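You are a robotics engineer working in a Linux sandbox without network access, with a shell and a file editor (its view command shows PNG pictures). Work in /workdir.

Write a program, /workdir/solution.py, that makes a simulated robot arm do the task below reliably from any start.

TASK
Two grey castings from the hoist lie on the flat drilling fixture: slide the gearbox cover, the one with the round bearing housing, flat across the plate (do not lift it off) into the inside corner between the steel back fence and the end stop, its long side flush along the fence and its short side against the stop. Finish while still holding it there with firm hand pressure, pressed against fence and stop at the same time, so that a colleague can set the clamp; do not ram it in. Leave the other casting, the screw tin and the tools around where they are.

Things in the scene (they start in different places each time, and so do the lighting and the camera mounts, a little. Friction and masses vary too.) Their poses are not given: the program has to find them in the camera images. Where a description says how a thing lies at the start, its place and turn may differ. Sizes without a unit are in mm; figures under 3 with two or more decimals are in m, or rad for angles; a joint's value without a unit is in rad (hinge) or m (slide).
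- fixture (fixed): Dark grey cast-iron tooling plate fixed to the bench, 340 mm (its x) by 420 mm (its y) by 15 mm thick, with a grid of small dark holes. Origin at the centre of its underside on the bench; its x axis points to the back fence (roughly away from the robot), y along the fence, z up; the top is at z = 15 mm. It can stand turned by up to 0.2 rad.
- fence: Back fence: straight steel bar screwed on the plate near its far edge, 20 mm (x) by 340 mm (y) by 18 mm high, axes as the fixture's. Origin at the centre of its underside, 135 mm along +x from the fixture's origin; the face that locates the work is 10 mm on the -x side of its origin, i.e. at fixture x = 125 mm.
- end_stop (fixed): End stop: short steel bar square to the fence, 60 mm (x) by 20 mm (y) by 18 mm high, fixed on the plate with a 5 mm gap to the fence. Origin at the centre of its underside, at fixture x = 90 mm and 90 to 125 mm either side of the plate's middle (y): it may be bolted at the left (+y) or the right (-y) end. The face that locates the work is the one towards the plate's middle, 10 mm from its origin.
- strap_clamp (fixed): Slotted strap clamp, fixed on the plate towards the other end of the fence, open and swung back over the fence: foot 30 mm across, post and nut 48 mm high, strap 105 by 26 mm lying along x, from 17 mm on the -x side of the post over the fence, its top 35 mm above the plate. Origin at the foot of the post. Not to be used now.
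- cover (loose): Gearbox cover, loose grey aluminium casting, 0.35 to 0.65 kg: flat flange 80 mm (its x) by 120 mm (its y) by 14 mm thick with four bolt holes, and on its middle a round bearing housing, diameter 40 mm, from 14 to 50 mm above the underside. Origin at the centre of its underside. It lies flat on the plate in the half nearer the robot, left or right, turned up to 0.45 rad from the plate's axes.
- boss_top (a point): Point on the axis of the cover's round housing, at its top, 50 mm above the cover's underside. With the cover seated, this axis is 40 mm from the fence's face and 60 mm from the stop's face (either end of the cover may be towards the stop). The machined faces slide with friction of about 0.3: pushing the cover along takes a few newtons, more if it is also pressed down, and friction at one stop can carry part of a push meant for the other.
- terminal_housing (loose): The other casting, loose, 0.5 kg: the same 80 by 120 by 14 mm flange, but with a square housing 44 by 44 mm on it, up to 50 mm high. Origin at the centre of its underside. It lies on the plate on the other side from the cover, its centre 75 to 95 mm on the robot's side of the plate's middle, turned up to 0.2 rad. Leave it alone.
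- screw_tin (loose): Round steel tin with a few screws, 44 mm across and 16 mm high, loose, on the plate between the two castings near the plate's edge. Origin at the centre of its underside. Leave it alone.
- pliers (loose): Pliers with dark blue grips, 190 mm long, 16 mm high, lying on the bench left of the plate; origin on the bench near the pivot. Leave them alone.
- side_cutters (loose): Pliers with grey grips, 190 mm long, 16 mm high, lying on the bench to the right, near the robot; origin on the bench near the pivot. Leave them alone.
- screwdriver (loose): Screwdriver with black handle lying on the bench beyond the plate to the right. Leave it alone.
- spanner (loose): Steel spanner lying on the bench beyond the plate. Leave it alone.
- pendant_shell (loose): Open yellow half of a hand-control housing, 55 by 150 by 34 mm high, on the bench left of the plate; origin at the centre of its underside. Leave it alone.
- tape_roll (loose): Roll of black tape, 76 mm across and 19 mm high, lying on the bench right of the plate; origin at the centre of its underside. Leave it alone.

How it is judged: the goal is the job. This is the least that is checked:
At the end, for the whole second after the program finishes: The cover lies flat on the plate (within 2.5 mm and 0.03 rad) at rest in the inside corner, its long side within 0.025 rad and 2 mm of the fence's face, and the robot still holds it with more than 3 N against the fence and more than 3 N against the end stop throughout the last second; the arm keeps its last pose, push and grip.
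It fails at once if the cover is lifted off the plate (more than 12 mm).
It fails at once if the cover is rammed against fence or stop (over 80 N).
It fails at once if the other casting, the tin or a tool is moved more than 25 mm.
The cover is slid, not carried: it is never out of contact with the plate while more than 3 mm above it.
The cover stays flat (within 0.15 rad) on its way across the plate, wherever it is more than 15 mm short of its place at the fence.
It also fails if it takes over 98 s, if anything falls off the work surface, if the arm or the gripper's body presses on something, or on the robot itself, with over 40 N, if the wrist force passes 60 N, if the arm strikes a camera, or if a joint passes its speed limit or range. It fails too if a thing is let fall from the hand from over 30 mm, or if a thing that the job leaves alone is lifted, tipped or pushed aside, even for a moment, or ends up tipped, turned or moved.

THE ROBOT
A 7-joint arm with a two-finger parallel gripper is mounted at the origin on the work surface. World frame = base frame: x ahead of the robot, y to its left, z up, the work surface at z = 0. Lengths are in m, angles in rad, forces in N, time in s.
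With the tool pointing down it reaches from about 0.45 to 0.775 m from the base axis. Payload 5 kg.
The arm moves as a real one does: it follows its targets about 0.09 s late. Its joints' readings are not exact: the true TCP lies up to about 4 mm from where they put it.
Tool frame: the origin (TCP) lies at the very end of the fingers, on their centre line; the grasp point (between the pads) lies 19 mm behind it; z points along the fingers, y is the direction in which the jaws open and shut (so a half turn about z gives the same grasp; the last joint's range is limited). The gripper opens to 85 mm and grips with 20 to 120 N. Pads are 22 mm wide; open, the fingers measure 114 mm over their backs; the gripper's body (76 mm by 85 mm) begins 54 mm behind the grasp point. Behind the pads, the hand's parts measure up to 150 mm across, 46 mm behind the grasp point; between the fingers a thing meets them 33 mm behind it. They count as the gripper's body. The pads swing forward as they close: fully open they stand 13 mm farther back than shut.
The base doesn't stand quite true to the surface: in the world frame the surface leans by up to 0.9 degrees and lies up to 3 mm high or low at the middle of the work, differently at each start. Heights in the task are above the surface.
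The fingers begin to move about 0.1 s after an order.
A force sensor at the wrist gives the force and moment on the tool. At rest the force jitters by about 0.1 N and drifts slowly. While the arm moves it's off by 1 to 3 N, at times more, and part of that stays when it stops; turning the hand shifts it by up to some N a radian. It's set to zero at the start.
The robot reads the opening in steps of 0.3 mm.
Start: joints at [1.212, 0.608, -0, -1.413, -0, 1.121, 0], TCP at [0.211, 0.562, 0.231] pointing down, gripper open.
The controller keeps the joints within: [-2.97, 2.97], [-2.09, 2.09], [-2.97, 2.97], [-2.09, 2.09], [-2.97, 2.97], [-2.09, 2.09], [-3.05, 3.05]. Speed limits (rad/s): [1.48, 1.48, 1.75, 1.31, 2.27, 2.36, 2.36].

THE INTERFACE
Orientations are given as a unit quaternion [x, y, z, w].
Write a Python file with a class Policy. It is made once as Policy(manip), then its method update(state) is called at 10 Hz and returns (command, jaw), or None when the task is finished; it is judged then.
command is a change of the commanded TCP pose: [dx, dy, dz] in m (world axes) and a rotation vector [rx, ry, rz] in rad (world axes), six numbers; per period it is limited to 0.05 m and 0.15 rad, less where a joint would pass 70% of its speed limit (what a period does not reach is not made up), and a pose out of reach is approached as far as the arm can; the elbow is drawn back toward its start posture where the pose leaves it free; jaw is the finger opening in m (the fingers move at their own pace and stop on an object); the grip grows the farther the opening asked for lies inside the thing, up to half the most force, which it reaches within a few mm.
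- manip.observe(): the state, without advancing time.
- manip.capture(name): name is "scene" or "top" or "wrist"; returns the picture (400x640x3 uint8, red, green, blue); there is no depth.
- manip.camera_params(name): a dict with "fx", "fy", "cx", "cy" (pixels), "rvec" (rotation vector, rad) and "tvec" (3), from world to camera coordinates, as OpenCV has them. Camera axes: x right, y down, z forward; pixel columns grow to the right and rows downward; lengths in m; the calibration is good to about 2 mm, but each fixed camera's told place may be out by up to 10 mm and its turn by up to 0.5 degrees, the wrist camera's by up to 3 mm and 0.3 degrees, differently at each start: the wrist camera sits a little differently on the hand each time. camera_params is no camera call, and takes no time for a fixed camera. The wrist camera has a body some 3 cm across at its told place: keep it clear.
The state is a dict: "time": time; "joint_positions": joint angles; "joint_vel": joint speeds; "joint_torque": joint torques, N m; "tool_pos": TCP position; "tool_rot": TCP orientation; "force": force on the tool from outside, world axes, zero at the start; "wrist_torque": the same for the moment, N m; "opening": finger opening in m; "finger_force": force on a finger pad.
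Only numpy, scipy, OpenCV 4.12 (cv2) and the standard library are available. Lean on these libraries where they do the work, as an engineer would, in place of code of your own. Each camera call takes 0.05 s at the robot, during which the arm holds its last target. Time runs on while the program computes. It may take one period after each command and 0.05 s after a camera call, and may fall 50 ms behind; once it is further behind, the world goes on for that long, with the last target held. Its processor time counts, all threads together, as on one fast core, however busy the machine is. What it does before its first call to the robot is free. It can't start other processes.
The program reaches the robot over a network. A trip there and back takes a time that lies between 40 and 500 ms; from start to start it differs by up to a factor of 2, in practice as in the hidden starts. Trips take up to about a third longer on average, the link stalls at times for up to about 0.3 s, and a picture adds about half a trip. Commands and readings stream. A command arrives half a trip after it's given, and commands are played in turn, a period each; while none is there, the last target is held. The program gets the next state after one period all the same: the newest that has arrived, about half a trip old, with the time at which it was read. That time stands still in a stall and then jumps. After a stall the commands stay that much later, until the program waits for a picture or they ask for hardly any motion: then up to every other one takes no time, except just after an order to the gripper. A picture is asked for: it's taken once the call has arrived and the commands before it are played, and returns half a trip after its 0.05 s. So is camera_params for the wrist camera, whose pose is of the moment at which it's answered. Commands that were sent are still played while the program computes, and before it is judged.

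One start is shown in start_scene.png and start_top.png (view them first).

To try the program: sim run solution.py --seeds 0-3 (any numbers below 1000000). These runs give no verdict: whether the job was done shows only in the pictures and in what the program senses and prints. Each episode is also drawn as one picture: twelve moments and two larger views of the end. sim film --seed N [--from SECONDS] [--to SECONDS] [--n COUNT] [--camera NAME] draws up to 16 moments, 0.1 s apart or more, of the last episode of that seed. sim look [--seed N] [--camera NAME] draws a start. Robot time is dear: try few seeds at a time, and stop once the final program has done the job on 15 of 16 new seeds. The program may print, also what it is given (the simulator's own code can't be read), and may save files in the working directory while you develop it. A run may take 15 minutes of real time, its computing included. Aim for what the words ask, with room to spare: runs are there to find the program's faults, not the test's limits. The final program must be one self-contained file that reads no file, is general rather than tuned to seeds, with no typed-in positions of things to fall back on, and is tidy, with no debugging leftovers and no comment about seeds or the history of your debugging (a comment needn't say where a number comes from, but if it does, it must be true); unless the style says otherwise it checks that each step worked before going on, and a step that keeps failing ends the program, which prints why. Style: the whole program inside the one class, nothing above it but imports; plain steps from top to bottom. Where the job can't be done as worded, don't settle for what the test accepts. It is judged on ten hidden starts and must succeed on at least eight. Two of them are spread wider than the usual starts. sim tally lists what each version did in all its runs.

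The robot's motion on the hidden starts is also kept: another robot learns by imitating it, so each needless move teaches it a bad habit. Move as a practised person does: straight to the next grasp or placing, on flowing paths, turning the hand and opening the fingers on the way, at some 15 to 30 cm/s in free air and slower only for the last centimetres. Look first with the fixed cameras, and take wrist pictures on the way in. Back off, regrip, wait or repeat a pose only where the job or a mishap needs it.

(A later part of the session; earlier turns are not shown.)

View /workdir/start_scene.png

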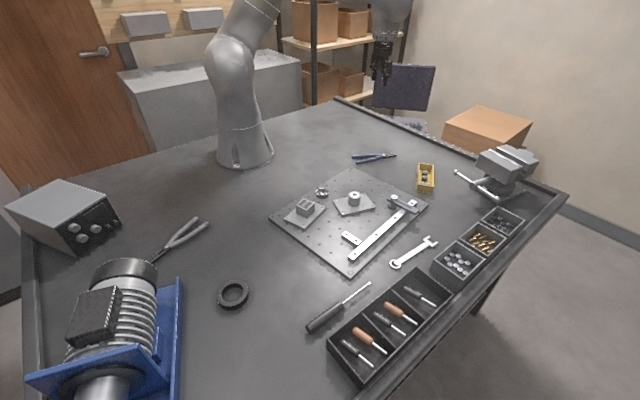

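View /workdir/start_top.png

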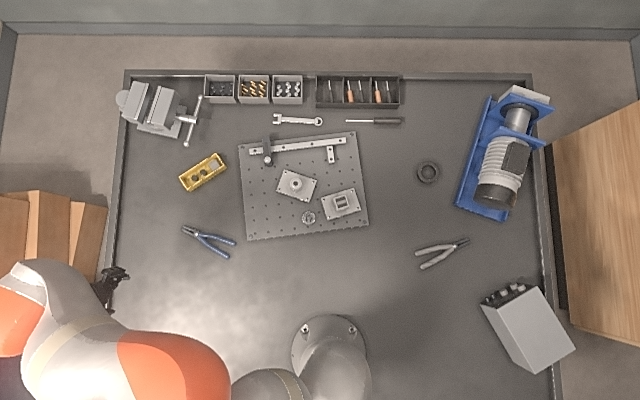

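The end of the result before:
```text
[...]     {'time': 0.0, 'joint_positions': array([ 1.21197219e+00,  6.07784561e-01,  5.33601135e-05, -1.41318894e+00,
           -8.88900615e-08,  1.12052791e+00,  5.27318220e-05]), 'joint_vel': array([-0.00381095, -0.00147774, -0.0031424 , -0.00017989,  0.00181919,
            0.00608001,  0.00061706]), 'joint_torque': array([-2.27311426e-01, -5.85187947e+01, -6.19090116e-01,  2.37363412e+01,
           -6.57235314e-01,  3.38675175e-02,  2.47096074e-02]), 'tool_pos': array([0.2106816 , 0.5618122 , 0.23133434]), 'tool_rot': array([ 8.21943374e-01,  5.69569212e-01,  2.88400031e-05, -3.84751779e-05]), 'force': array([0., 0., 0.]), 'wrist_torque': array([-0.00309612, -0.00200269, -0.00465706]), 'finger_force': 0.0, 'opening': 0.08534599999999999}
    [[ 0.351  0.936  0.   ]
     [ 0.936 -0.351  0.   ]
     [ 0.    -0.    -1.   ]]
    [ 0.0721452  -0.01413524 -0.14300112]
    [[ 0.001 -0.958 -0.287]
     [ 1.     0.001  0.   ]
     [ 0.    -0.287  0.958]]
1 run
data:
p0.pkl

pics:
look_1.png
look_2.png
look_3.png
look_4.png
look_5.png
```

```bash
cd /workdir; mkdir -p looks; time (for s in $(seq 0 39); do f=$(sim look --seed $s --camera top | awk '{print $2}'); mv $f looks/top_$s.png; done); python3 -c "
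import cv2,numpy as np
for k in range(2):
  im=[cv2.resize(cv2.imread(f'looks/top_{i+20*k}.png')[105:295,215:455],None,fx=1.6,fy=1.6,interpolation=cv2.INTER_CUBIC) for i in range(20)]
  cv2.imwrite(f'm{k}.png',np.vstack([np.hstack(im[i*5:i*5+5]) for i in range(4)]))
cv2.imwrite('m.png',cv2.resize(cv2.imread('looks/top_0.png')[125:275,275:450],None,fx=6,fy=6,interpolation=cv2.INTER_CUBIC))"
```

View /workdir/m0.png

View /workdir/m1.png

View /workdir/m.png

```text

real	1m32.275s
user	0m1.446s
sys	0m0.407s
```

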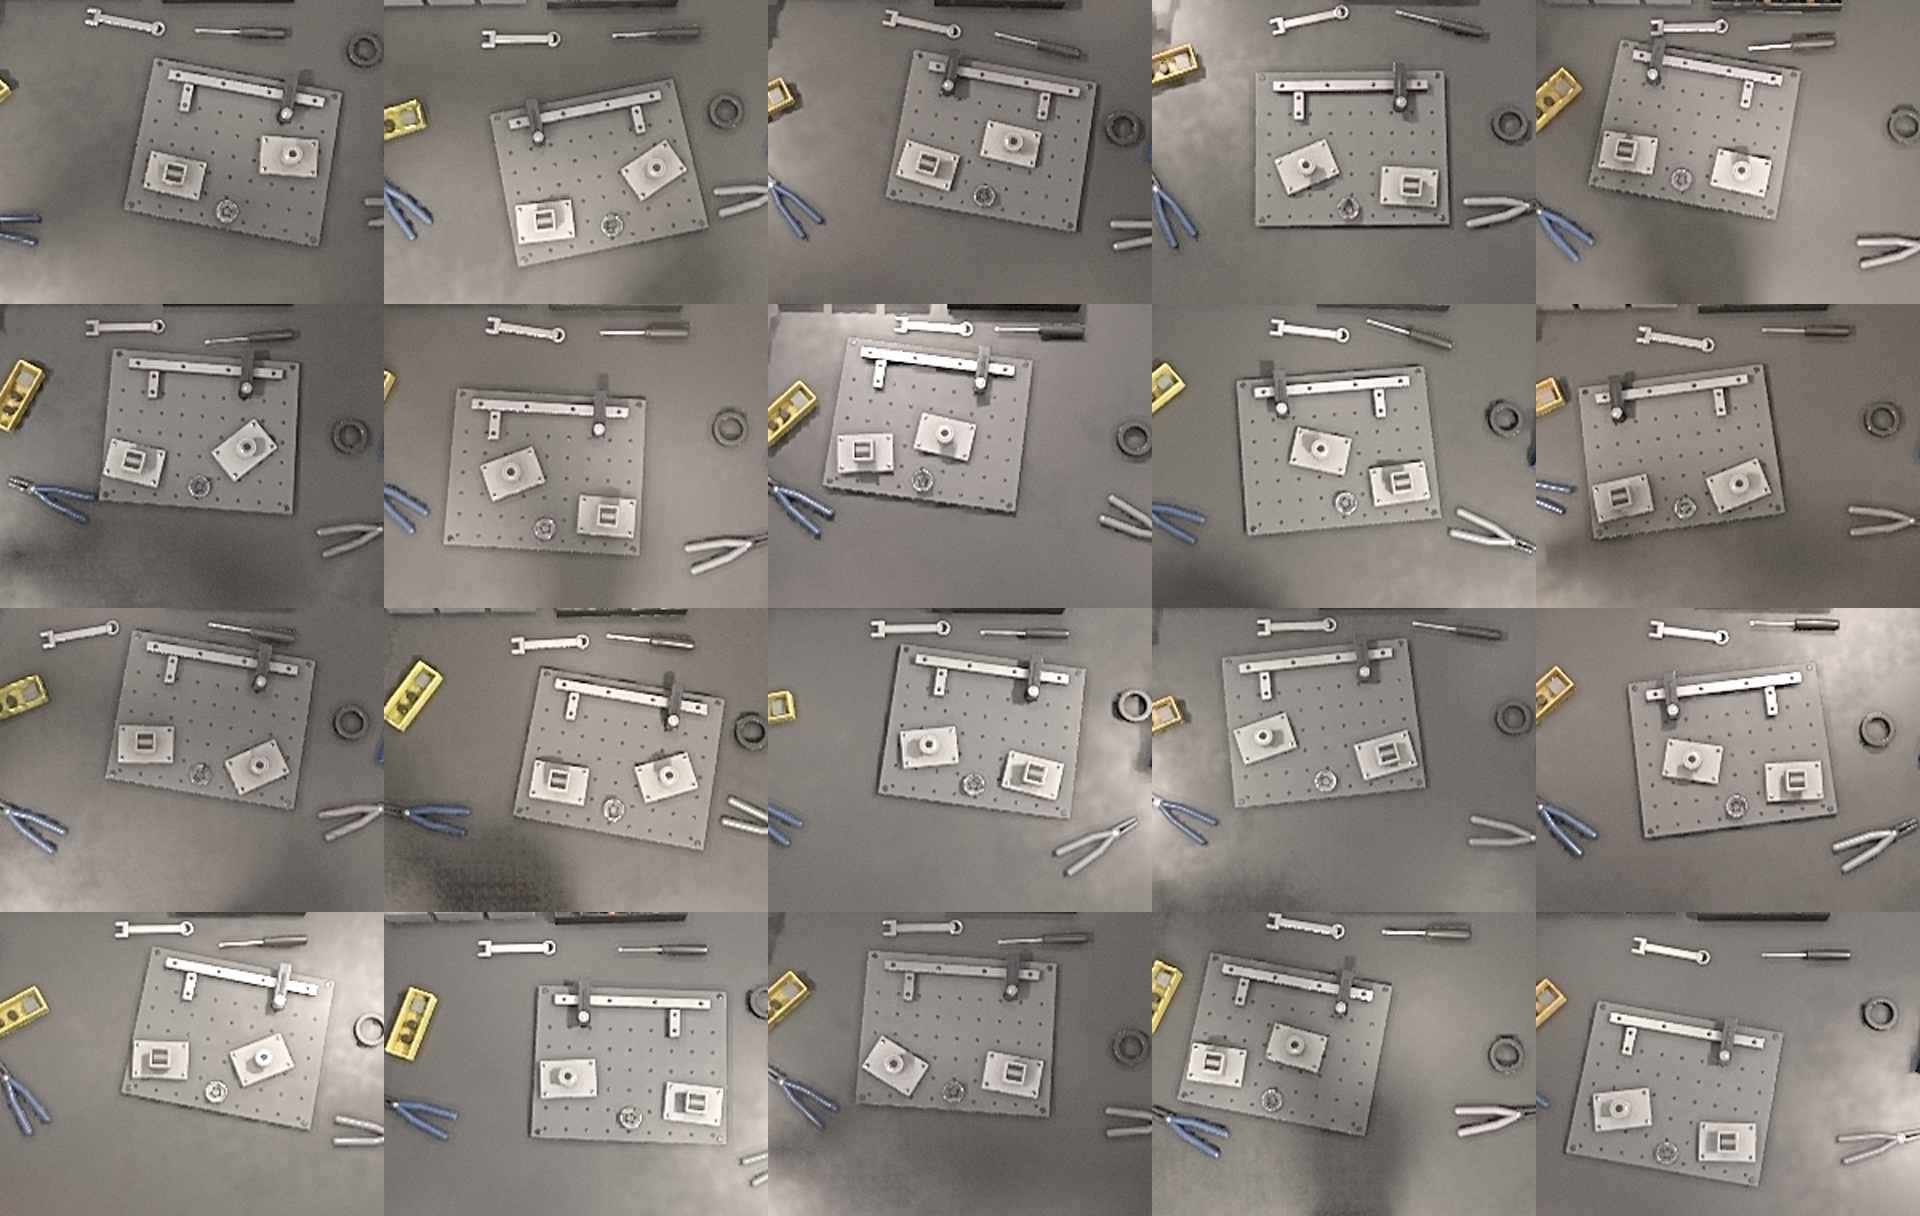

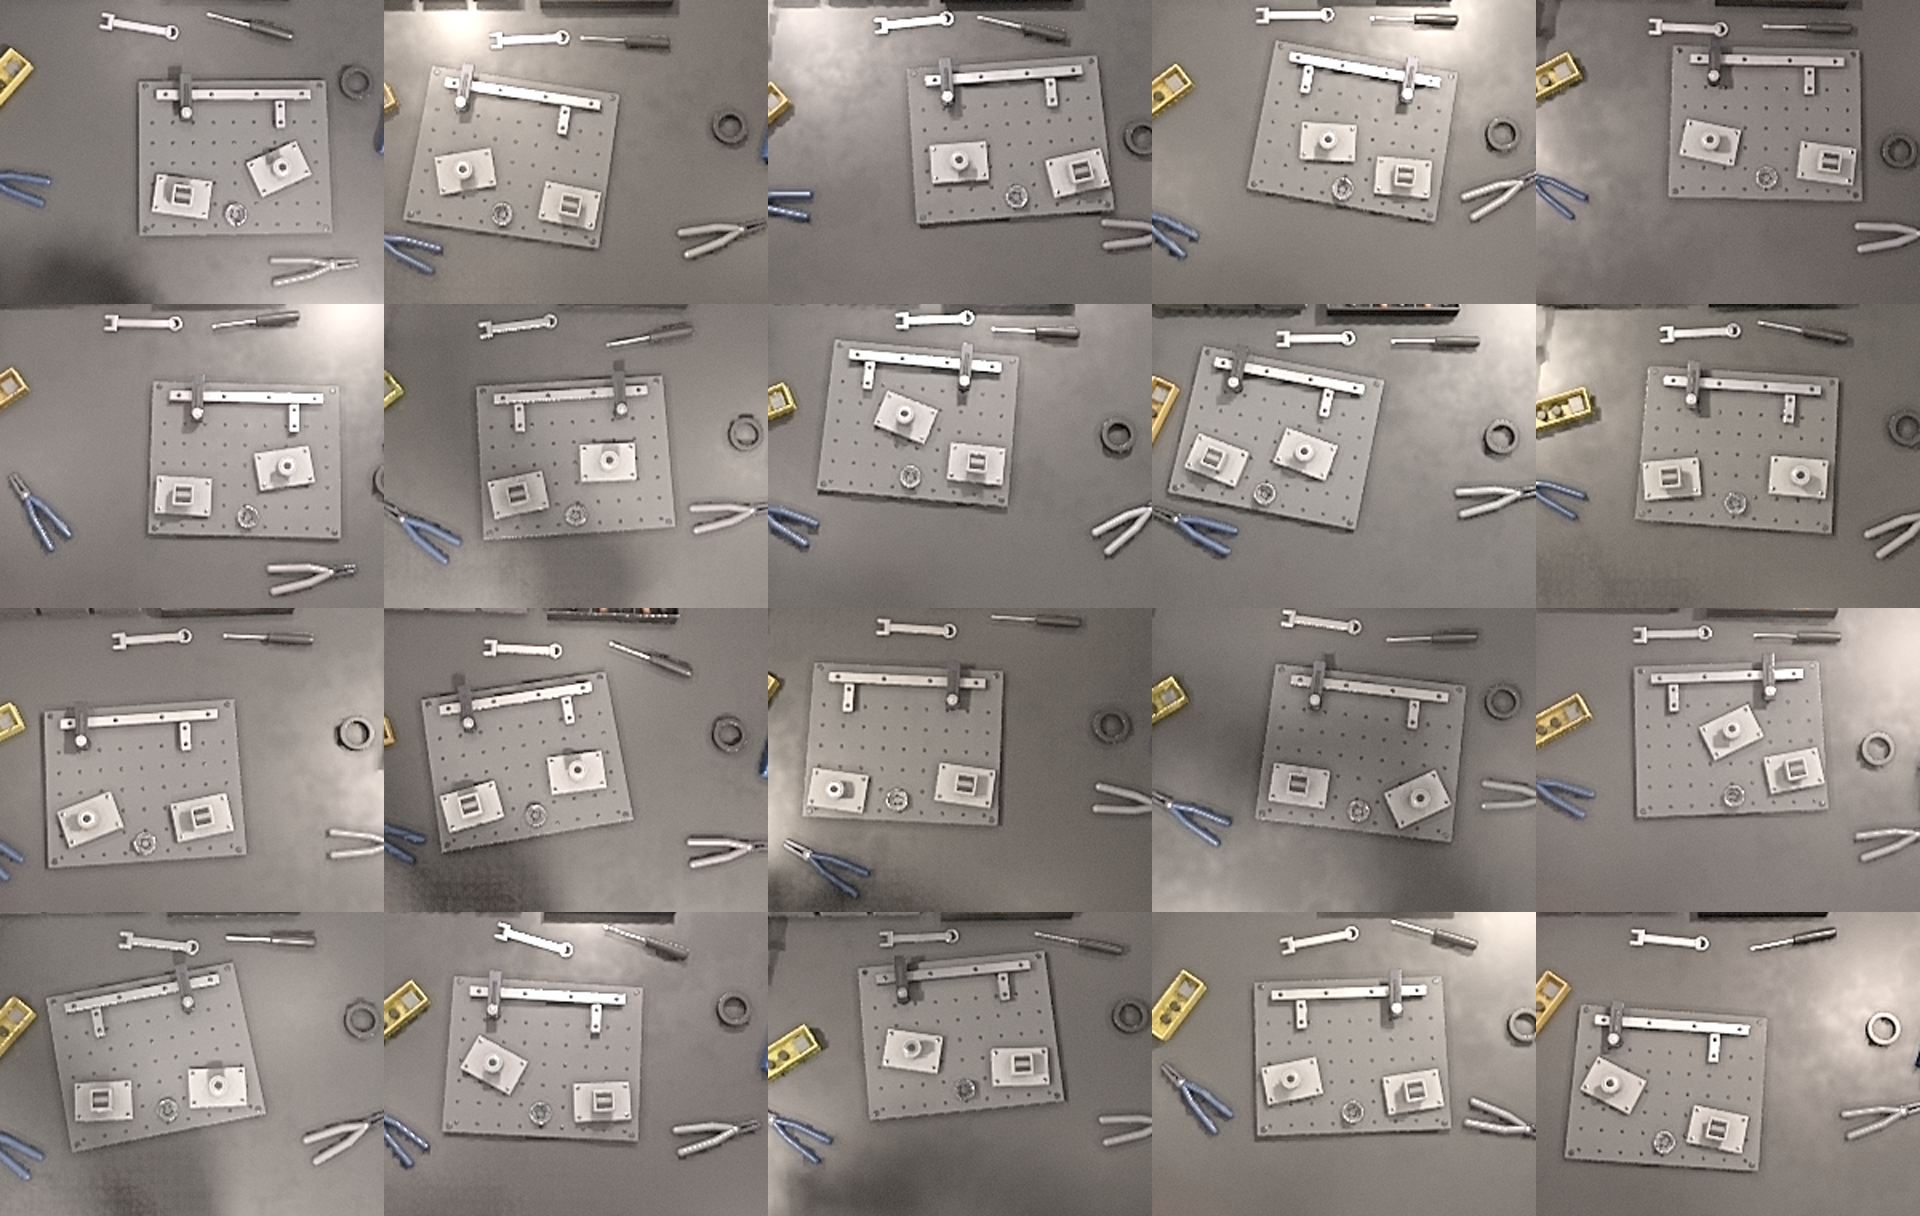

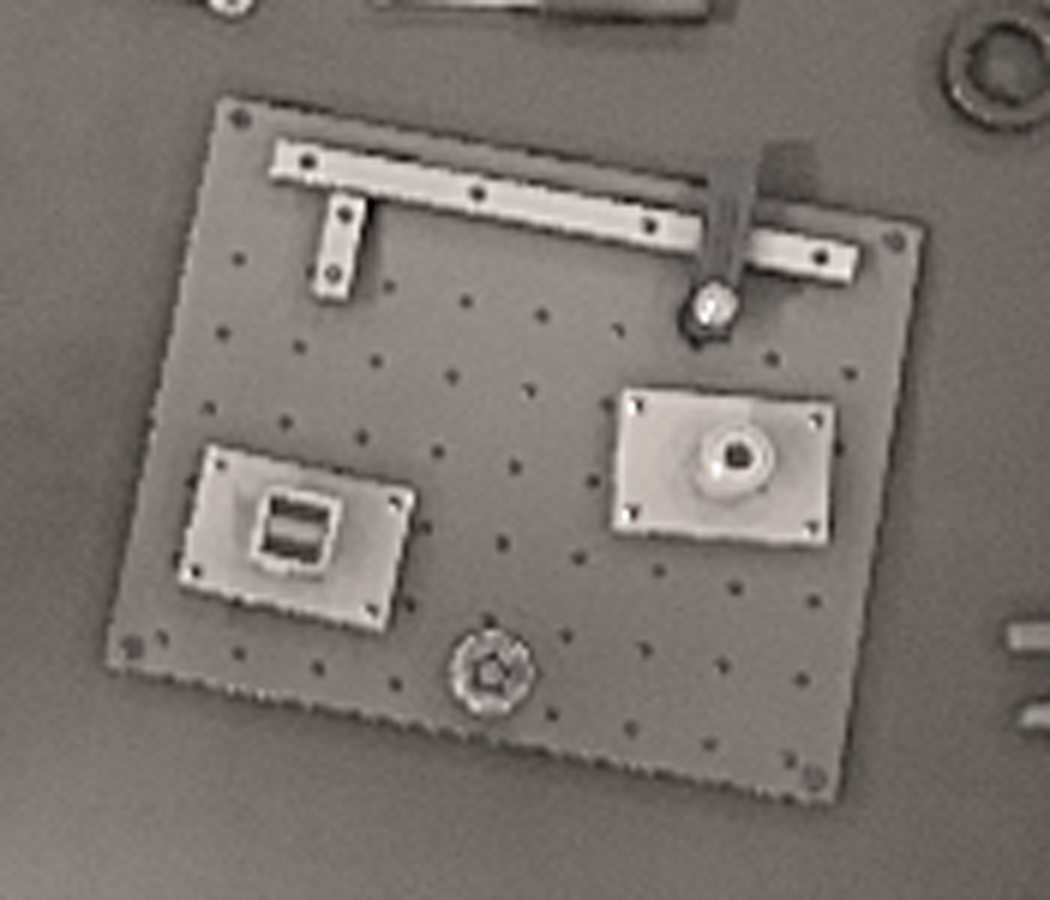

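```bash
cd /workdir; cat > vis.py <<'E'
import cv2
import numpy as np
from scipy.ndimage import map_coordinates
from scipy.optimize import least_squares
from scipy.spatial.transform import Rotation


class Policy:
    FLANGE_Z, BAR_Z, TIN_Z, NUT_Z, BOSS_Z = 0.029, 0.033, 0.031, 0.063, 0.065
    FLANGE, FENCE, STOP = (0.040, 0.060), (0.010, 0.170), (0.030, 0.010)

    def survey(self, view):
        """Find the fixture and all that lies on it in a picture from a fixed camera."""
        bar, flange = self.rectangle(self.FENCE), self.rectangle(self.FLANGE)
        fence, fence_score = self.search(view, bar, self.BAR_Z, (0.66, 0, 0), (0.17, 0.25), np.arange(-0.36, 0.37, 0.02))
        fence, _, _ = self.fit(view, bar, self.BAR_Z, fence)
        stops, castings = [], []
        for side in (1, -1):
            stops.append(self.search(view, self.rectangle(self.STOP), self.BAR_Z,
                                     self.shifted(fence, -0.045, side * 0.108), (0.004, 0.04)))
            castings.append(self.search(view, flange, self.FLANGE_Z, self.shifted(fence, -0.185, side * 0.105),
                                        (0.09, 0.11), np.arange(-0.72, 0.73, 0.06)))
        stop, stop_score = max(stops, key=lambda found: found[1])
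        stop, _, _ = self.fit(view, self.rectangle(self.STOP), self.BAR_Z, stop)
        side = np.sign(self.to_local(fence, stop[:2])[1])
        poses = [self.fit(view, flange, self.FLANGE_Z, pose)[0] for pose, _ in castings]
        other, cover = sorted(poses, key=lambda pose: self.roundness(view, pose))
        clamp, clamp_score = self.search(view, self.circle(0.011), self.NUT_Z, self.shifted(fence, -0.055, -side * 0.115), (0.02, 0.055))
        tin, tin_score = self.search(view, self.circle(0.022), self.TIN_Z, self.shifted(fence, -0.265, 0), (0.035, 0.06))
        return dict(fence=fence, stop=stop, cover=cover, other=other, clamp=clamp, tin=tin), [fence_score, stop_score, min(s for _,s in stops), *[s for _, s in castings], clamp_score, tin_score, self.roundness(view,cover), self.roundness(view,other)]

    def roundness(self, view, pose, dz=0.0):
        """Brightness of the darker part of the ring round a housing's bore, relative to its flange."""
        ring = self.sample(view, self.to_world(pose, self.circle(0.014)[0]), self.BOSS_Z + dz)
        rim = self.sample(view, self.to_world(pose, self.rectangle((0.034, 0.054))[0]), self.FLANGE_Z + dz)
        return np.percentile(ring, 25) - np.median(rim)

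    @staticmethod
    def make_view(image, p):
        grey = np.log(cv2.cvtColor(image, cv2.COLOR_RGB2GRAY).astype(np.float32) + 10)
        K = np.array([[p["fx"], 0, p["cx"]], [0, p["fy"], p["cy"]], [0, 0, 1]])
        R = Rotation.from_rotvec(np.ravel(p["rvec"])).as_matrix()
        return cv2.GaussianBlur(grey, (0, 0), 0.6), K @ np.column_stack([R, np.ravel(p["tvec"])])

    @staticmethod
    def project(view, xy, z):
        P = view[1]
        uvw = xy @ P[:, :2].T + z * P[:, 2] + P[:, 3]
        return uvw[..., :2] / uvw[..., 2:]

    def sample(self, view, xy, z):
        uv = self.project(view, xy, z)
        return map_coordinates(view[0], [uv[..., 1], uv[..., 0]], order=1, mode="nearest")

    def search(self, view, outline, z, middle, reach, turns=(0.0,), cell=0.003):
        """Best pose of a bright outline within `reach` of the pose `middle`, and its score (at most 1)."""
        grey, P = view
        points, normals = outline
        half = np.ceil(np.abs(points).max(axis=0) / cell).astype(int)
        kernel = np.zeros((*(2 * half[::-1] + 1), 2), np.float32)
        column, row = (np.round(points / cell).astype(int) + half).T
        np.add.at(kernel, (row, column), -normals / len(points))
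        span = np.ceil(np.array(reach) / cell).astype(int)
        found = []
        for turn in turns:
            frame = np.add(middle, (0, 0, turn))
            c, s = cell * np.cos(frame[2]), cell * np.sin(frame[2])
            x, y = self.to_world(frame, -cell * (span + half))
            plan = cv2.warpPerspective(grey, P @ [[c, -s, x], [s, c, y], [0, 0, z], [0, 0, 1]], 2 * (span + half) + 1,
                                       flags=cv2.INTER_LINEAR | cv2.WARP_INVERSE_MAP, borderMode=cv2.BORDER_REPLICATE)
            gx, gy = cv2.Sobel(plan, -1, 1, 0), cv2.Sobel(plan, -1, 0, 1)
            strength = cv2.magnitude(gx, gy) + 0.3
            scores = cv2.matchTemplate(cv2.merge([gx / strength, gy / strength]), kernel, cv2.TM_CCORR)
            _, score, _, place = cv2.minMaxLoc(scores)
            found.append((self.shifted(frame, *(cell * (place - span))), score))
        return max(found, key=lambda entry: entry[1])

    def fit(self, view, outline, z, pose, free_height=False):
        """Fit a bright outline to the picture's edges: its pose, its height and the share of it that was seen."""
        points, normals = outline
        estimate = np.array([*pose, z])
        free = 4 if free_height else 3
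        for pixels in (3.0, 2.0):
            pose, z = estimate[:3], estimate[3]
            at = self.project(view, self.to_world(pose, points), z)
            out = self.project(view, self.to_world(pose, points + 0.001 * normals), z) - at
            out /= np.linalg.norm(out, axis=1, keepdims=True)
            offsets = np.arange(-pixels - 0.5, pixels + 0.55, 0.1)
            uv = at[:, None] + offsets[:, None] * out[:, None]
            profile = map_coordinates(view[0], [uv[..., 1], uv[..., 0]], order=1, mode="nearest")
            drop = profile[:, :-10] - profile[:, 10:]
            seen = drop.max(axis=1) > 0.03
            edge = at + offsets[5 + drop.argmax(axis=1), None] * out

            def misfit(values):
                estimate[:free] = values
                model = self.project(view, self.to_world(estimate[:3], points), estimate[3])
                return seen * np.sum((model - edge) * out, axis=1)

            residual = misfit(least_squares(misfit, estimate[:free].copy(), loss="soft_l1", f_scale=0.3, x_scale=0.01, max_nfev=15).x)
        return estimate[:3], estimate[3], np.mean(seen & (np.abs(residual) < 1))

    @staticmethod
    def rectangle(half):
        """Points on a rectangle's outline and their outward normals."""
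        points, normals = [], []
        for normal in np.array([(1, 0), (-1, 0), (0, 1), (0, -1)]):
            along = np.abs(normal[::-1])
            length = along @ half - 0.002
            steps = np.linspace(-length, length, max(16, int(length / 0.002)))
            points.append(normal * half + np.outer(steps, along))
            normals.append(np.tile(normal, (len(steps), 1)))
        return np.vstack(points), np.vstack(normals)

    @staticmethod
    def circle(radius):
        """Points on a circle and their outward normals."""
        angles = np.linspace(0, 2 * np.pi, 36, endpoint=False)
        normals = np.column_stack([np.cos(angles), np.sin(angles)])
        return radius * normals, normals

    @staticmethod
    def turned(xy, angle):
        x, y = np.moveaxis(np.asarray(xy), -1, 0)
        c, s = np.cos(angle), np.sin(angle)
        return np.stack([c * x - s * y, s * x + c * y], axis=-1)

    def to_world(self, pose, xy):
        return self.turned(xy, pose[2]) + pose[:2]

    def to_local(self, pose, xy):
        return self.turned(xy - pose[:2], -pose[2])

    def shifted(self, pose, x, y):
        return np.array([*self.to_world(pose, (x, y)), pose[2]])
E
cat > t1.py <<'E'
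import pickle,time,cv2,numpy as np
from vis import Policy
np.set_printoptions(precision=2,suppress=True,linewidth=200)
cv2.setNumThreads(1)
p=Policy(); cam=pickle.load(open('data/p0.pkl','rb'))['top'][1]; ims=[]
for i in range(40):
    im=cv2.imread(f'looks/top_{i}.png'); v=p.make_view(im[...,::-1].copy(),cam)
    t=time.process_time(); L,sc=p.survey(v); t=time.process_time()-t
    print(i,'%.2f'%t,np.array(sc),L['fence'],*[(1000*p.to_local(L['fence'],L[k][:2])+(135,0)).round(0) for k in('stop','clamp','tin','cover','other')])
    big=cv2.resize(im,None,fx=2,fy=2,interpolation=cv2.INTER_CUBIC)
    for k,o,z,c in[('fence',p.rectangle(p.FENCE),.033,(0,255,0)),('stop',p.rectangle(p.STOP),.033,(0,255,0)),('cover',p.rectangle(p.FLANGE),.029,(0,0,255)),('other',p.rectangle(p.FLANGE),.029,(255,0,0)),('tin',p.circle(.022),.031,(255,0,0)),('clamp',p.circle(.011),.063,(255,0,0))]:
        for u in p.project(v,p.to_world(L[k],o[0]),z): big[int(u[1]*2+1),int(u[0]*2+1)]=c
    ims.append(big[230:560,460:900])
cv2.imwrite('m.png',np.vstack([np.hstack(ims[i*4:i*4+4]) for i in (3,4,8,9)]))
E
python3 t1.py
```

View /workdir/m.png

```text
0 0.29 [ 0.78  0.8   0.46  0.81  0.84  0.88  0.69  0.03 -0.78] [ 0.64 -0.13 -0.2 ] [ 89. 123.] [ 89. -91.] [-136.   -6.] [   5. -116.] [-81. 115.]
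1 0.28 [ 0.72  0.8   0.24  0.8   0.8   0.84  0.51 -0.03 -0.68] [ 0.6  -0.06  0.19] [ 91. -79.] [ 92. 139.] [-118.   27.] [-22. -87.] [-83. 160.]
2 0.28 [ 0.72  0.79  0.35  0.84  0.83  0.85  0.54 -0.08 -0.8 ] [ 0.66 -0.14 -0.19] [ 91. -66.] [ 89. 142.] [-124.   27.] [ -3. -10.] [-81. 156.]
3 0.29 [ 0.75  0.78  0.4   0.82  0.83  0.88  0.45 -0.06 -0.75] [ 0.65 -0.03  0.  ] [ 90. 111.] [  89. -106.] [-148.  -42.] [-41.  95.] [ -86. -121.]
4 0.25 [ 0.7   0.77  0.3   0.8   0.82  0.84  0.71 -0.03 -0.76] [ 0.7   0.06 -0.19] [  91. -125.] [89. 79.] [-118.  -21.] [ -80. -142.] [-80. 103.]
5 0.20 [ 0.75  0.79  0.3   0.79  0.82  0.88  0.46 -0.12 -0.77] [ 0.7  -0.05 -0.09] [ 91. 112.] [ 89. -88.] [-124.   -3.] [-37. -95.] [-85. 137.]
6 0.20 [ 0.75  0.8   0.26  0.82  0.79  0.86  0.69 -0.01 -0.52] [ 0.61  0.04 -0.07] [ 91. 117.] [  89. -106.] [-124.   -6.] [-12.  71.] [ -90. -134.]
7 0.20 [ 0.77  0.8   0.43  0.8   0.81  0.84  0.46 -0.02 -0.62] [ 0.71  0.03 -0.15] [ 90. 122.] [  92. -100.] [-94. -21.] [-28. -40.] [-87. 126.]
8 0.20 [ 0.76  0.78  0.43  0.81  0.83  0.87  0.62 -0.02 -0.7 ] [0.66 0.01 0.07] [  89. -100.] [ 89. 109.] [-121.   -9.] [-4. 36.] [ -87. -126.]
9 0.20 [ 0.69  0.81  0.25  0.8   0.85  0.84  0.64 -0.01 -0.77] [0.65 0.14 0.12] [  91. -130.] [89. 91.] [-127.  -24.] [ -93. -144.] [-87. 102.]
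10 0.20 [ 0.74  0.8   0.29  0.8   0.82  0.84  0.42 -0.06 -0.76] [ 0.73 -0.08 -0.19] [ 90. 105.] [ 89. -91.] [-148.  -42.] [ -89. -113.] [-83. 129.]
11 0.20 [ 0.73  0.8   0.3   0.8   0.8   0.86  0.68 -0.02 -0.78] [ 0.65 -0.1  -0.19] [90. 90.] [  92. -124.] [-115.  -36.] [ -26. -135.] [-78.  88.]
12 0.21 [ 0.74  0.82  0.29  0.83  0.83  0.85  0.54 -0.   -0.6 ] [ 0.7  -0.09 -0.15] [ 90. 107.] [ 89. -94.] [-121.    3.] [-56. 110.] [ -84. -117.]
13 0.21 [ 0.74  0.82  0.29  0.81  0.82  0.86  0.73 -0.   -0.72] [0.73 0.05 0.1 ] [ 90. 115.] [  89. -100.] [-133.    9.] [-26. 127.] [ -90. -127.]
14 0.20 [ 0.77  0.77  0.34  0.79  0.8   0.88  0.46 -0.01 -0.7 ] [ 0.67 -0.01  0.11] [ 89. -97.] [ 89. 115.] [-127.    6.] [-20.  87.] [ -89. -122.]
15 0.23 [ 0.68  0.8   0.37  0.81  0.78  0.76  0.73  0.03 -0.57] [ 0.7  -0.09 -0.21] [90. 76.] [  89. -118.] [-124.  -27.] [ -37. -107.] [-80. 105.]
16 0.25 [ 0.76  0.8   0.31  0.81  0.78  0.88  0.61 -0.02 -0.53] [ 0.64 -0.14 -0.04] [ 90. -92.] [ 92. 106.] [-118.    0.] [-36. 134.] [ -82. -131.]
17 0.29 [ 0.71  0.74  0.28  0.84  0.79  0.84  0.43 -0.04 -0.79] [ 0.71 -0.02 -0.08] [ 90. 112.] [  89. -109.] [-133.   -0.] [-87. 128.] [ -88. -124.]
18 0.27 [ 0.75  0.81  0.3   0.82  0.81  0.85  0.59 -0.01 -0.84] [ 0.69  0.09 -0.2 ] [ 90. 114.] [  89. -106.] [-130.    3.] [ -7. -26.] [-77. 133.]
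19 0.23 [ 0.74  0.83  0.27  0.83  0.79  0.83  0.54 -0.06 -0.65] [ 0.58  0.07 -0.19] [ 91. 118.] [ 89. -91.] [-130.   -6.] [-56. 103.] [ -84. -127.]
20 0.20 [ 0.73  0.79  0.27  0.82  0.82  0.86  0.53 -0.01 -0.73] [ 0.63 -0.13 -0.01] [ 91. -70.] [ 89. 133.] [-124.   27.] [-27. -65.] [-86. 141.]
21 0.20 [ 0.75  0.81  0.39  0.77  0.82  0.79  0.52 -0.   -0.61] [ 0.63  0.1  -0.16] [ 90. -98.] [ 89. 121.] [-127.    0.] [-50.  92.] [ -88. -139.]
22 0.20 [ 0.8   0.83  0.42  0.83  0.8   0.87  0.66 -0.   -0.85] [ 0.67 -0.11  0.06] [  90. -100.] [ 89. 127.] [-130.   -3.] [-48. 111.] [ -89. -139.]
23 0.20 [ 0.7   0.78  0.4   0.79  0.77  0.8   0.53  0.   -0.61] [ 0.69 -0.06 -0.19] [ 91. 119.] [  89. -100.] [-127.   -0.] [-36.  49.] [ -82. -122.]
24 0.21 [ 0.77  0.8   0.32  0.82  0.82  0.87  0.57 -0.01 -0.82] [ 0.71 -0.1  -0.03] [ 91. -92.] [ 89. 115.] [-121.    0.] [-49. 121.] [ -89. -129.]
25 0.24 [ 0.69  0.8   0.38  0.8   0.82  0.84  0.5   0.01 -0.64] [ 0.63 -0.1  -0.04] [  91. -135.] [89. 76.] [-106.   60.] [ -17. -115.] [-82.  99.]
26 0.20 [ 0.71  0.78  0.18  0.8   0.81  0.82  0.6  -0.02 -0.73] [ 0.64 -0.03  0.05] [ 89. 143.] [ 89. -73.] [-127.   36.] [-17. -40.] [-75. 155.]
27 0.21 [ 0.77  0.82  0.32  0.8   0.82  0.84  0.68  0.01 -0.72] [ 0.72  0.06 -0.11] [ 91. 120.] [ 89. -91.] [-121.    6.] [ 6. 30.] [ -81. -132.]
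28 0.25 [ 0.75  0.81  0.39  0.82  0.82  0.88  0.59  0.   -0.59] [ 0.69  0.13 -0.21] [  91. -120.] [89. 82.] [-127.  -30.] [-27. -98.] [-76.  86.]
29 0.24 [ 0.77  0.81  0.27  0.81  0.81  0.85  0.56 -0.02 -0.68] [ 0.66 -0.05 -0.08] [  89. -105.] [ 89. 106.] [-124.    0.] [ -57. -132.] [-79. 137.]
30 0.26 [ 0.77  0.77  0.26  0.81  0.81  0.88  0.63  0.04 -0.67] [0.6  0.1  0.06] [ 89. -97.] [ 89. 121.] [-130.    3.] [-73. 116.] [ -85. -120.]
31 0.26 [ 0.72  0.79  0.24  0.85  0.8   0.85  0.6  -0.02 -0.75] [0.64 0.14 0.15] [  91. -138.] [89. 76.] [-121.  -36.] [ -46. -135.] [-82.  96.]
32 0.28 [ 0.76  0.81  0.33  0.77  0.79  0.85  0.57 -0.01 -0.77] [ 0.68  0.1  -0.06] [ 88. 125.] [  89. -103.] [-127.    9.] [-113.  133.] [ -89. -137.]
33 0.22 [ 0.76  0.8   0.32  0.79  0.84  0.86  0.72  0.   -0.78] [ 0.66 -0.07 -0.13] [  89. -101.] [ 89. 112.] [-133.   -6.] [ -92. -128.] [-93. 125.]
34 0.21 [ 0.72  0.82  0.29  0.37  0.82  0.82  0.54 -0.01 -0.02] [0.69 0.02 0.02] [89. 88.] [  92. -121.] [-127.  -36.] [-126.  111.] [ 11. -35.]
35 0.20 [ 0.76  0.72  0.24  0.75  0.76  0.81  0.47 -0.04 -0.63] [0.66 0.09 0.19] [ 89. 106.] [ 89. -91.] [-124.   -6.] [ -98. -118.] [-80. 124.]
36 0.20 [ 0.77  0.78  0.3   0.81  0.79  0.83  0.41 -0.02 -0.62] [ 0.66  0.05 -0.07] [  90. -108.] [ 89. 112.] [-121.   -0.] [-24. 105.] [ -89. -130.]
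37 0.22 [ 0.68  0.76  0.29  0.81  0.83  0.81  0.36 -0.18 -0.84] [ 0.71 -0.    0.09] [  90. -106.] [ 89. 112.] [-151.  -51.] [-31. 105.] [ -88. -121.]
38 0.20 [ 0.75  0.82  0.28  0.82  0.82  0.85  0.46 -0.02 -0.63] [ 0.66 -0.03  0.02] [ 90. 106.] [ 89. -97.] [-124.    3.] [-53. 130.] [ -85. -127.]
39 0.20 [ 0.73  0.79  0.38  0.84  0.82  0.88  0.71  0.01 -0.78] [ 0.59  0.14 -0.08] [  90. -125.] [89. 88.] [-115.  -36.] [-4. 84.] [ -81. -144.]
```

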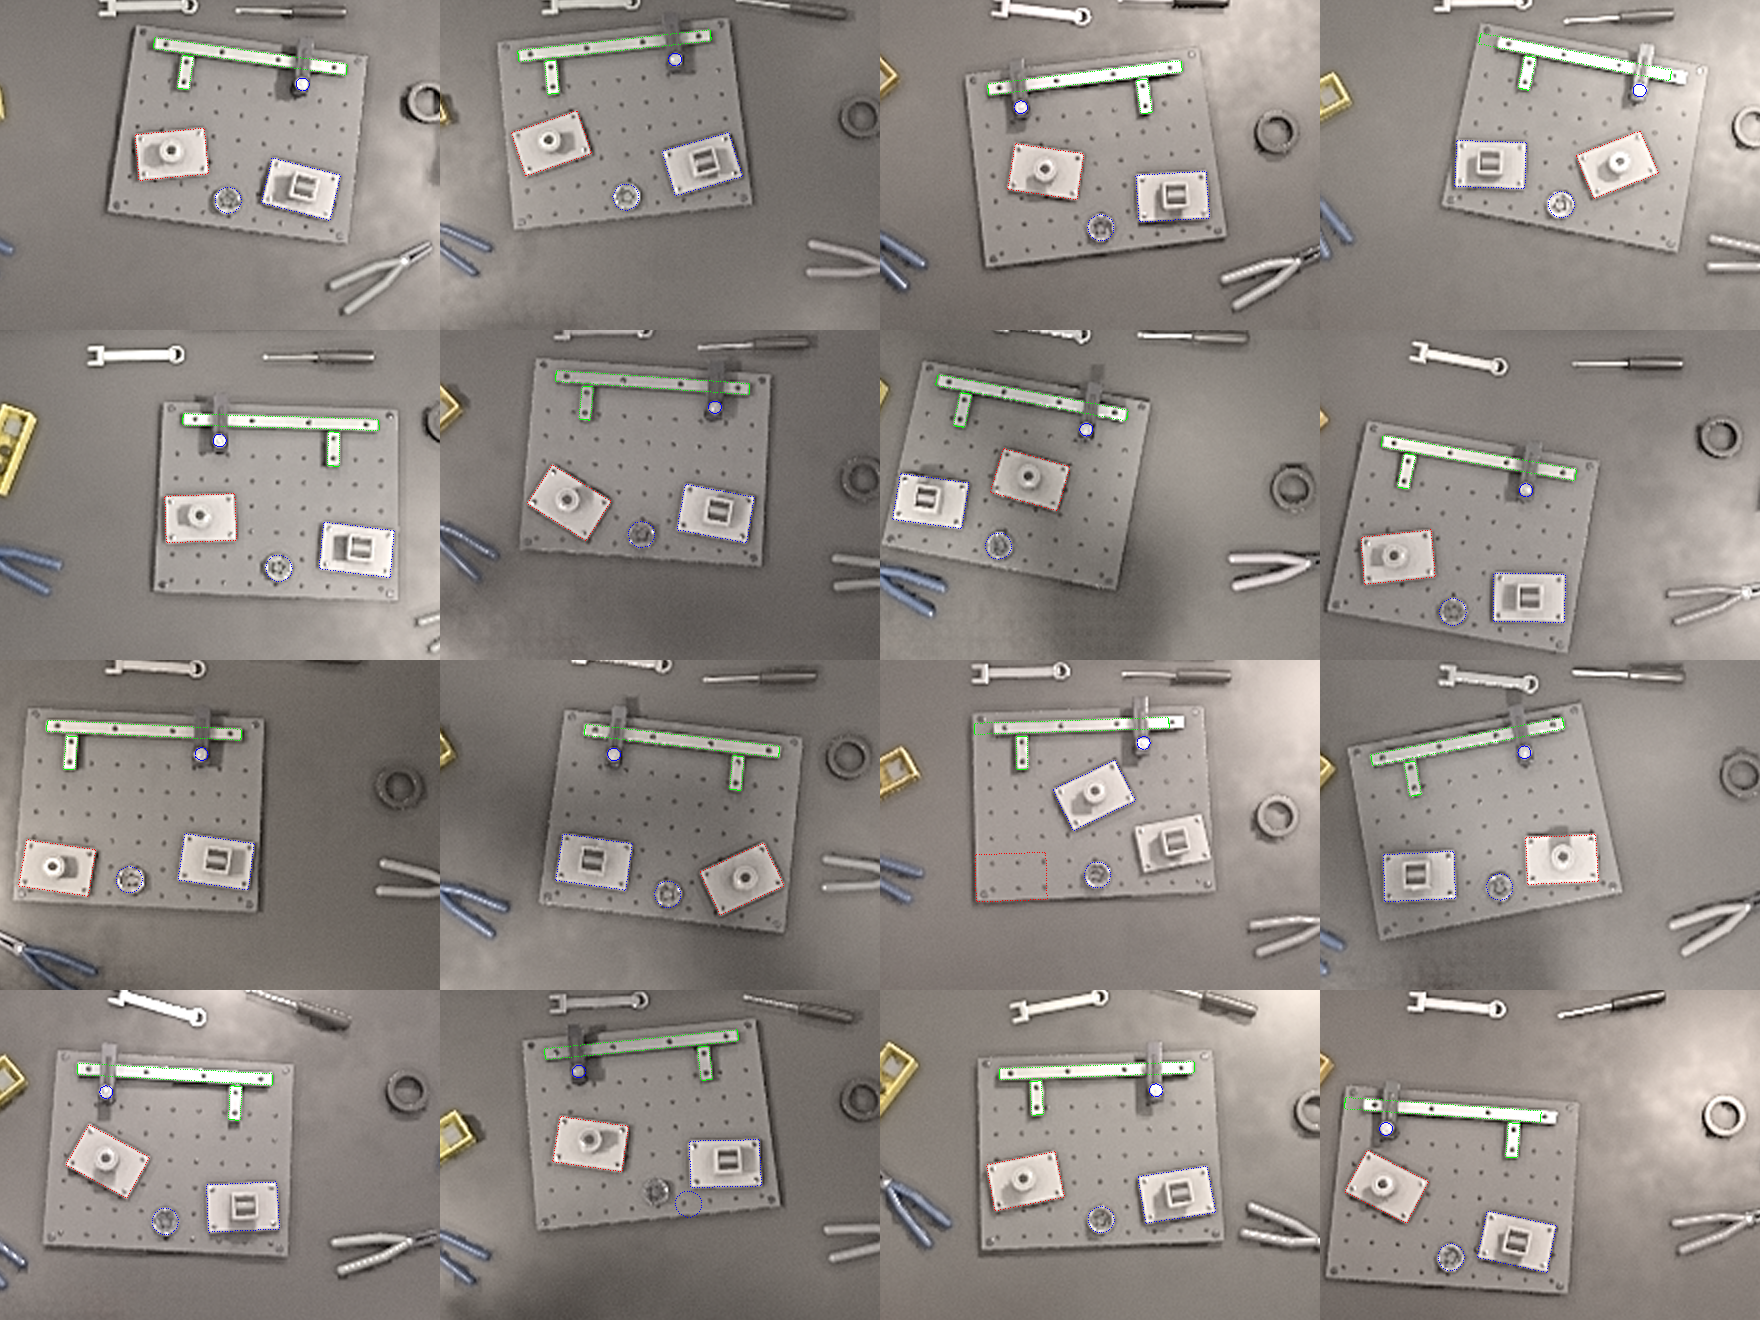

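```bash
cd /workdir; python3 - <<'E'
s=open('vis.py').read()
a=s.index('    def survey'); b=s.index('    def roundness')
s=s[:a]+'''    def survey(self, view):
        """Poses of the fixture and all on it from a fixed camera's picture; None if any is unclear."""
        bar, block, flange = self.rectangle(self.FENCE), self.rectangle(self.STOP), self.rectangle(self.FLANGE)
        fence_score, fence = self.search(view, bar, self.BAR_Z, (0.66, 0, 0), (0.17, 0.28), np.arange(-0.36, 0.37, 0.024), cell=0.004)[0]
        fence = self.fit(view, bar, self.BAR_Z, fence)[0]
        plate = self.search(view, self.rectangle(self.PLATE), self.PLATE_Z, self.shifted(fence, -0.135, 0), (0.006, 0.06), bright=False)[0][1]
        plate = self.shifted(fence, -0.135, self.to_local(fence, plate[:2])[1])
        stop_score, stop = self.search(view, block, self.BAR_Z, self.shifted(plate, 0.090, 0), (0.004, 0.155))[0]
        stop = self.fit(view, block, self.BAR_Z, stop)[0]
        side = np.sign(self.to_local(plate, stop[:2])[1])
        flanges = self.search(view, flange, self.FLANGE_Z, self.shifted(plate, -0.05, 0), (0.10, 0.20), np.arange(-0.72, 0.73, 0.06), count=2)
        poses = [self.fit(view, flange, self.FLANGE_Z, pose)[0] for _, pose in flanges]
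        other, cover = sorted(poses, key=lambda pose: self.roundness(view, pose))
        clamp_score, clamp = self.search(view, self.circle(0.011), self.NUT_Z, self.shifted(plate, 0.085, -side * 0.11), (0.02, 0.06))[0]
        tin_score, tin = self.search(view, self.circle(0.022), self.TIN_Z, self.shifted(plate, -0.125, 0), (0.025, 0.05), cell=0.002, bright=False)[0]
        return dict(fence=self.shifted(plate,.135,0), stop=stop, cover=cover, other=other, clamp=clamp, tin=tin), [fence_score, stop_score, *[s for s,_ in flanges], clamp_score, tin_score, self.roundness(view,cover), self.roundness(view,other)]

'''+s[b:]
s=s.replace("    FLANGE, FENCE","    PLATE,PLATE_Z=(0.17,0.21),0.015\n    FLANGE, FENCE")
a=s.index('    def search'); b=s.index('    def fit')
s=s[:a]+'''    def search(self, view, outline, z, middle, reach, turns=(0.0,), cell=0.003, bright=True, count=1):
        """The best separate (score, pose) matches of an outline at height z within `reach` of the pose `middle`.

        Edge directions are matched in a plan view; unless `bright`, either side of an edge may be the lighter.
        """
        def directions(x, y):
            return np.stack([x, y] if bright else [x * x - y * y, 2 * x * y], axis=-1)

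        grey, P = view
        points, normals = outline
        half = np.ceil(np.abs(points).max(axis=0) / cell).astype(int)
        span = np.ceil(np.array(reach) / cell).astype(int)
        kernel = np.zeros((*(2 * half[::-1] + 1), 2), np.float32)
        column, row = (np.round(points / cell).astype(int) + half).T
        np.add.at(kernel, (row, column), directions(*-normals.T) / len(points))
        peaks = []
        for turn in turns:
            frame = np.add(middle, (0, 0, turn))
            c, s = cell * np.cos(frame[2]), cell * np.sin(frame[2])
            x, y = self.to_world(frame, -cell * (span + half))
            plan = cv2.warpPerspective(grey, P @ [[c, -s, x], [s, c, y], [0, 0, z], [0, 0, 1]], 2 * (span + half) + 1,
                                       flags=cv2.INTER_LINEAR | cv2.WARP_INVERSE_MAP, borderMode=cv2.BORDER_REPLICATE)
            gx, gy = cv2.Sobel(plan, -1, 1, 0), cv2.Sobel(plan, -1, 0, 1)
            strength = cv2.magnitude(gx, gy) + 0.3
            scores = cv2.matchTemplate(directions(gx / strength, gy / strength), kernel, cv2.TM_CCORR)
            for _ in range(count):
                _, score, _, place = cv2.minMaxLoc(scores)
                peaks.append((score, self.shifted(frame, *(cell * (place - span)))))
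                cv2.circle(scores, place, int(0.08 / cell), -1, -1)
        best = []
        for score, pose in sorted(peaks, key=lambda peak: -peak[0]):
            if all(np.linalg.norm(pose[:2] - kept[:2]) > 0.07 for _, kept in best):
                best.append((score, pose))
        return best[:count]

'''+s[b:]
open('vis.py','w').write(s)
E
python3 t1.py
```

```text
0 0.20 [ 0.74  0.8   0.83  0.81  0.86  0.42  0.03 -0.78] [ 0.64 -0.13 -0.2 ] [ 89. 123.] [ 88. -92.] [-135.   -6.] [   5. -116.] [-81. 115.]
1 0.20 [ 0.78  0.8   0.81  0.8   0.85  0.31 -0.03 -0.68] [ 0.6  -0.04  0.19] [  91. -104.] [ 91. 113.] [-113.   -4.] [ -22. -112.] [-83. 135.]
2 0.19 [ 0.7   0.77  0.84  0.84  0.85  0.33 -0.08 -0.8 ] [ 0.66 -0.12 -0.2 ] [ 91. -89.] [ 91. 119.] [-129.   -2.] [ -3. -34.] [-82. 132.]
3 0.20 [ 0.78  0.78  0.83  0.81  0.86  0.31 -0.06 -0.75] [ 0.65 -0.03  0.  ] [ 90. 115.] [  88. -104.] [-131.    2.] [-41.  99.] [ -86. -118.]
4 0.20 [ 0.68  0.77  0.79  0.78  0.84  0.46 -0.03 -0.76] [ 0.69  0.04 -0.19] [  91. -103.] [ 91. 104.] [-117.    2.] [ -80. -120.] [-80. 126.]
5 0.20 [ 0.71  0.79  0.84  0.8   0.87  0.3  -0.12 -0.77] [ 0.7  -0.05 -0.09] [ 91. 115.] [ 91. -86.] [-125.  -10.] [-37. -92.] [-85. 140.]
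6 0.20 [ 0.73  0.8   0.82  0.79  0.86  0.39 -0.01 -0.52] [ 0.61  0.04 -0.07] [ 91. 117.] [  88. -107.] [-123.   -6.] [-12.  70.] [ -90. -134.]
7 0.21 [ 0.75  0.8   0.82  0.8   0.84  0.29 -0.02 -0.62] [ 0.71  0.03 -0.15] [ 90. 122.] [  91. -101.] [-133.   -6.] [-28. -40.] [-87. 126.]
8 0.20 [ 0.71  0.78  0.84  0.83  0.88  0.36 -0.02 -0.7 ] [0.66 0.01 0.07] [  89. -100.] [ 88. 110.] [-121.   -8.] [-4. 36.] [ -87. -126.]
9 0.20 [ 0.72  0.82  0.84  0.79  0.85  0.4  -0.01 -0.77] [0.65 0.1  0.12] [ 91. -96.] [ 91. 122.] [-125.    8.] [ -93. -111.] [-87. 136.]
10 0.20 [ 0.75  0.8   0.83  0.76  0.85  0.22 -0.06 -0.75] [ 0.73 -0.09 -0.19] [ 90. 108.] [ 88. -86.] [-121.    8.] [ -89. -110.] [-83. 133.]
11 0.20 [ 0.77  0.79  0.82  0.8   0.87  0.35 -0.02 -0.79] [ 0.64 -0.13 -0.19] [ 90. 118.] [ 91. -98.] [-115.   -8.] [ -26. -106.] [-78. 116.]
12 0.20 [ 0.74  0.82  0.84  0.82  0.86  0.34 -0.   -0.6 ] [ 0.7  -0.09 -0.15] [ 90. 107.] [ 88. -92.] [-121.    4.] [-56. 110.] [ -84. -117.]
13 0.20 [ 0.71  0.82  0.82  0.82  0.87  0.47 -0.   -0.72] [0.73 0.04 0.1 ] [ 90. 118.] [ 88. -98.] [-131.   10.] [-26. 129.] [ -90. -124.]
14 0.20 [ 0.75  0.77  0.81  0.8   0.88  0.37 -0.01 -0.7 ] [ 0.67 -0.01  0.11] [ 89. -97.] [ 88. 116.] [-127.    8.] [-20.  87.] [ -89. -122.]
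15 0.20 [ 0.74  0.8   0.8   0.78  0.75  0.47  0.03 -0.57] [ 0.7  -0.12 -0.21] [ 90. 100.] [ 91. -95.] [-125.   -2.] [-37. -83.] [-80. 130.]
16 0.20 [ 0.75  0.8   0.81  0.77  0.87  0.37 -0.02 -0.53] [ 0.64 -0.13 -0.04] [ 90. -98.] [ 91. 101.] [-117.   -6.] [-36. 128.] [ -82. -138.]
17 0.20 [ 0.66  0.74  0.83  0.8   0.85  0.24 -0.05 -0.79] [ 0.71 -0.02 -0.08] [ 90. 112.] [  88. -110.] [-127.    0.] [-87. 128.] [ -88. -124.]
18 0.19 [ 0.74  0.81  0.82  0.82  0.83  0.37 -0.01 -0.84] [ 0.69  0.09 -0.2 ] [ 90. 111.] [  88. -107.] [-129.   -2.] [ -7. -29.] [-77. 130.]
19 0.20 [ 0.73  0.83  0.82  0.8   0.82  0.33 -0.06 -0.65] [ 0.58  0.08 -0.19] [ 91. 115.] [ 91. -92.] [-129.  -10.] [-56. 100.] [ -84. -130.]
20 0.20 [ 0.72  0.76  0.82  0.82  0.87  0.3  -0.01 -0.73] [ 0.63 -0.1  -0.01] [  91. -103.] [88. 98.] [-125.   -4.] [-27. -98.] [-86. 108.]
21 0.19 [ 0.69  0.81  0.82  0.77  0.8   0.34 -0.   -0.61] [ 0.63  0.1  -0.16] [ 90. -98.] [ 91. 122.] [-131.   -2.] [-50.  92.] [ -89. -139.]
22 0.19 [ 0.74  0.83  0.83  0.8   0.85  0.41 -0.   -0.85] [ 0.67 -0.11  0.06] [  90. -100.] [ 91. 125.] [-131.   -4.] [-48. 111.] [ -89. -138.]
23 0.19 [ 0.71  0.78  0.79  0.78  0.8   0.39  0.   -0.61] [ 0.69 -0.06 -0.19] [ 91. 113.] [  91. -104.] [-129.   -6.] [-36.  43.] [ -82. -128.]
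24 0.19 [ 0.72  0.8   0.83  0.83  0.87  0.29 -0.01 -0.82] [ 0.71 -0.11 -0.03] [ 91. -89.] [ 88. 119.] [-123.    4.] [-49. 123.] [ -89. -126.]
25 0.18 [ 0.73  0.77  0.81  0.81  0.85  0.29  0.01 -0.64] [ 0.63 -0.13 -0.03] [  90. -107.] [ 91. 104.] [-123.   -8.] [-18. -86.] [-82. 128.]
26 0.19 [ 0.75  0.77  0.81  0.8   0.83  0.32 -0.02 -0.73] [0.64 0.   0.05] [ 89. 108.] [  88. -110.] [-127.    0.] [-17. -75.] [-75. 119.]
27 0.19 [ 0.75  0.81  0.83  0.82  0.85  0.41  0.01 -0.72] [ 0.72  0.06 -0.11] [ 91. 123.] [ 91. -86.] [-121.    8.] [ 6. 33.] [ -81. -129.]
28 0.19 [ 0.74  0.8   0.83  0.81  0.88  0.38  0.   -0.59] [ 0.68  0.11 -0.2 ] [ 91. -95.] [ 91. 107.] [-127.   -6.] [-27. -73.] [-76. 111.]
29 0.19 [ 0.77  0.81  0.82  0.81  0.85  0.29 -0.02 -0.68] [ 0.66 -0.05 -0.08] [  89. -105.] [ 88. 107.] [-119.   -8.] [ -57. -132.] [-79. 137.]
30 0.19 [ 0.73  0.77  0.82  0.81  0.87  0.31  0.04 -0.67] [0.6  0.1  0.06] [ 89. -97.] [ 91. 122.] [-131.    2.] [-73. 116.] [ -85. -120.]
31 0.19 [ 0.71  0.78  0.84  0.8   0.86  0.37 -0.02 -0.75] [0.64 0.11 0.15] [  91. -104.] [ 91. 110.] [-123.   -2.] [ -46. -100.] [-82. 130.]
32 0.20 [ 0.71  0.81  0.8   0.76  0.87  0.33 -0.01 -0.77] [ 0.68  0.1  -0.06] [ 88. 125.] [  88. -101.] [-125.    4.] [-113.  133.] [ -89. -137.]
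33 0.20 [ 0.69  0.8   0.84  0.79  0.87  0.37  0.   -0.78] [ 0.66 -0.07 -0.13] [  89. -101.] [ 88. 113.] [-131.   -6.] [ -92. -128.] [-93. 125.]
34 0.20 [ 0.72  0.82  0.81  0.8   0.83  0.29 -0.02 -0.49] [ 0.69 -0.01  0.02] [ 90. 115.] [ 91. -92.] [-127.   -8.] [11. -8.] [ -77. -139.]
35 0.19 [ 0.69  0.72  0.76  0.75  0.81  0.29 -0.04 -0.63] [0.66 0.09 0.19] [ 89. 106.] [ 88. -92.] [-117.   -6.] [ -98. -119.] [-80. 124.]
36 0.20 [ 0.7   0.78  0.81  0.8   0.82  0.26 -0.02 -0.62] [ 0.66  0.05 -0.07] [  90. -108.] [ 88. 113.] [-123.   -2.] [-24. 105.] [ -89. -130.]
37 0.20 [ 0.67  0.77  0.83  0.82  0.82  0.28 -0.18 -0.84] [ 0.71 -0.    0.09] [  90. -106.] [ 91. 113.] [-123.   -4.] [-31. 104.] [ -88. -121.]
38 0.20 [ 0.73  0.82  0.83  0.82  0.84  0.31 -0.02 -0.63] [ 0.66 -0.02  0.02] [ 90. 100.] [  88. -104.] [-125.    0.] [-53. 124.] [ -86. -133.]
39 0.20 [ 0.78  0.79  0.84  0.83  0.87  0.48  0.01 -0.78] [ 0.59  0.1  -0.08] [ 90. -92.] [ 91. 122.] [-115.   -2.] [ -4. 117.] [ -81. -111.]
```

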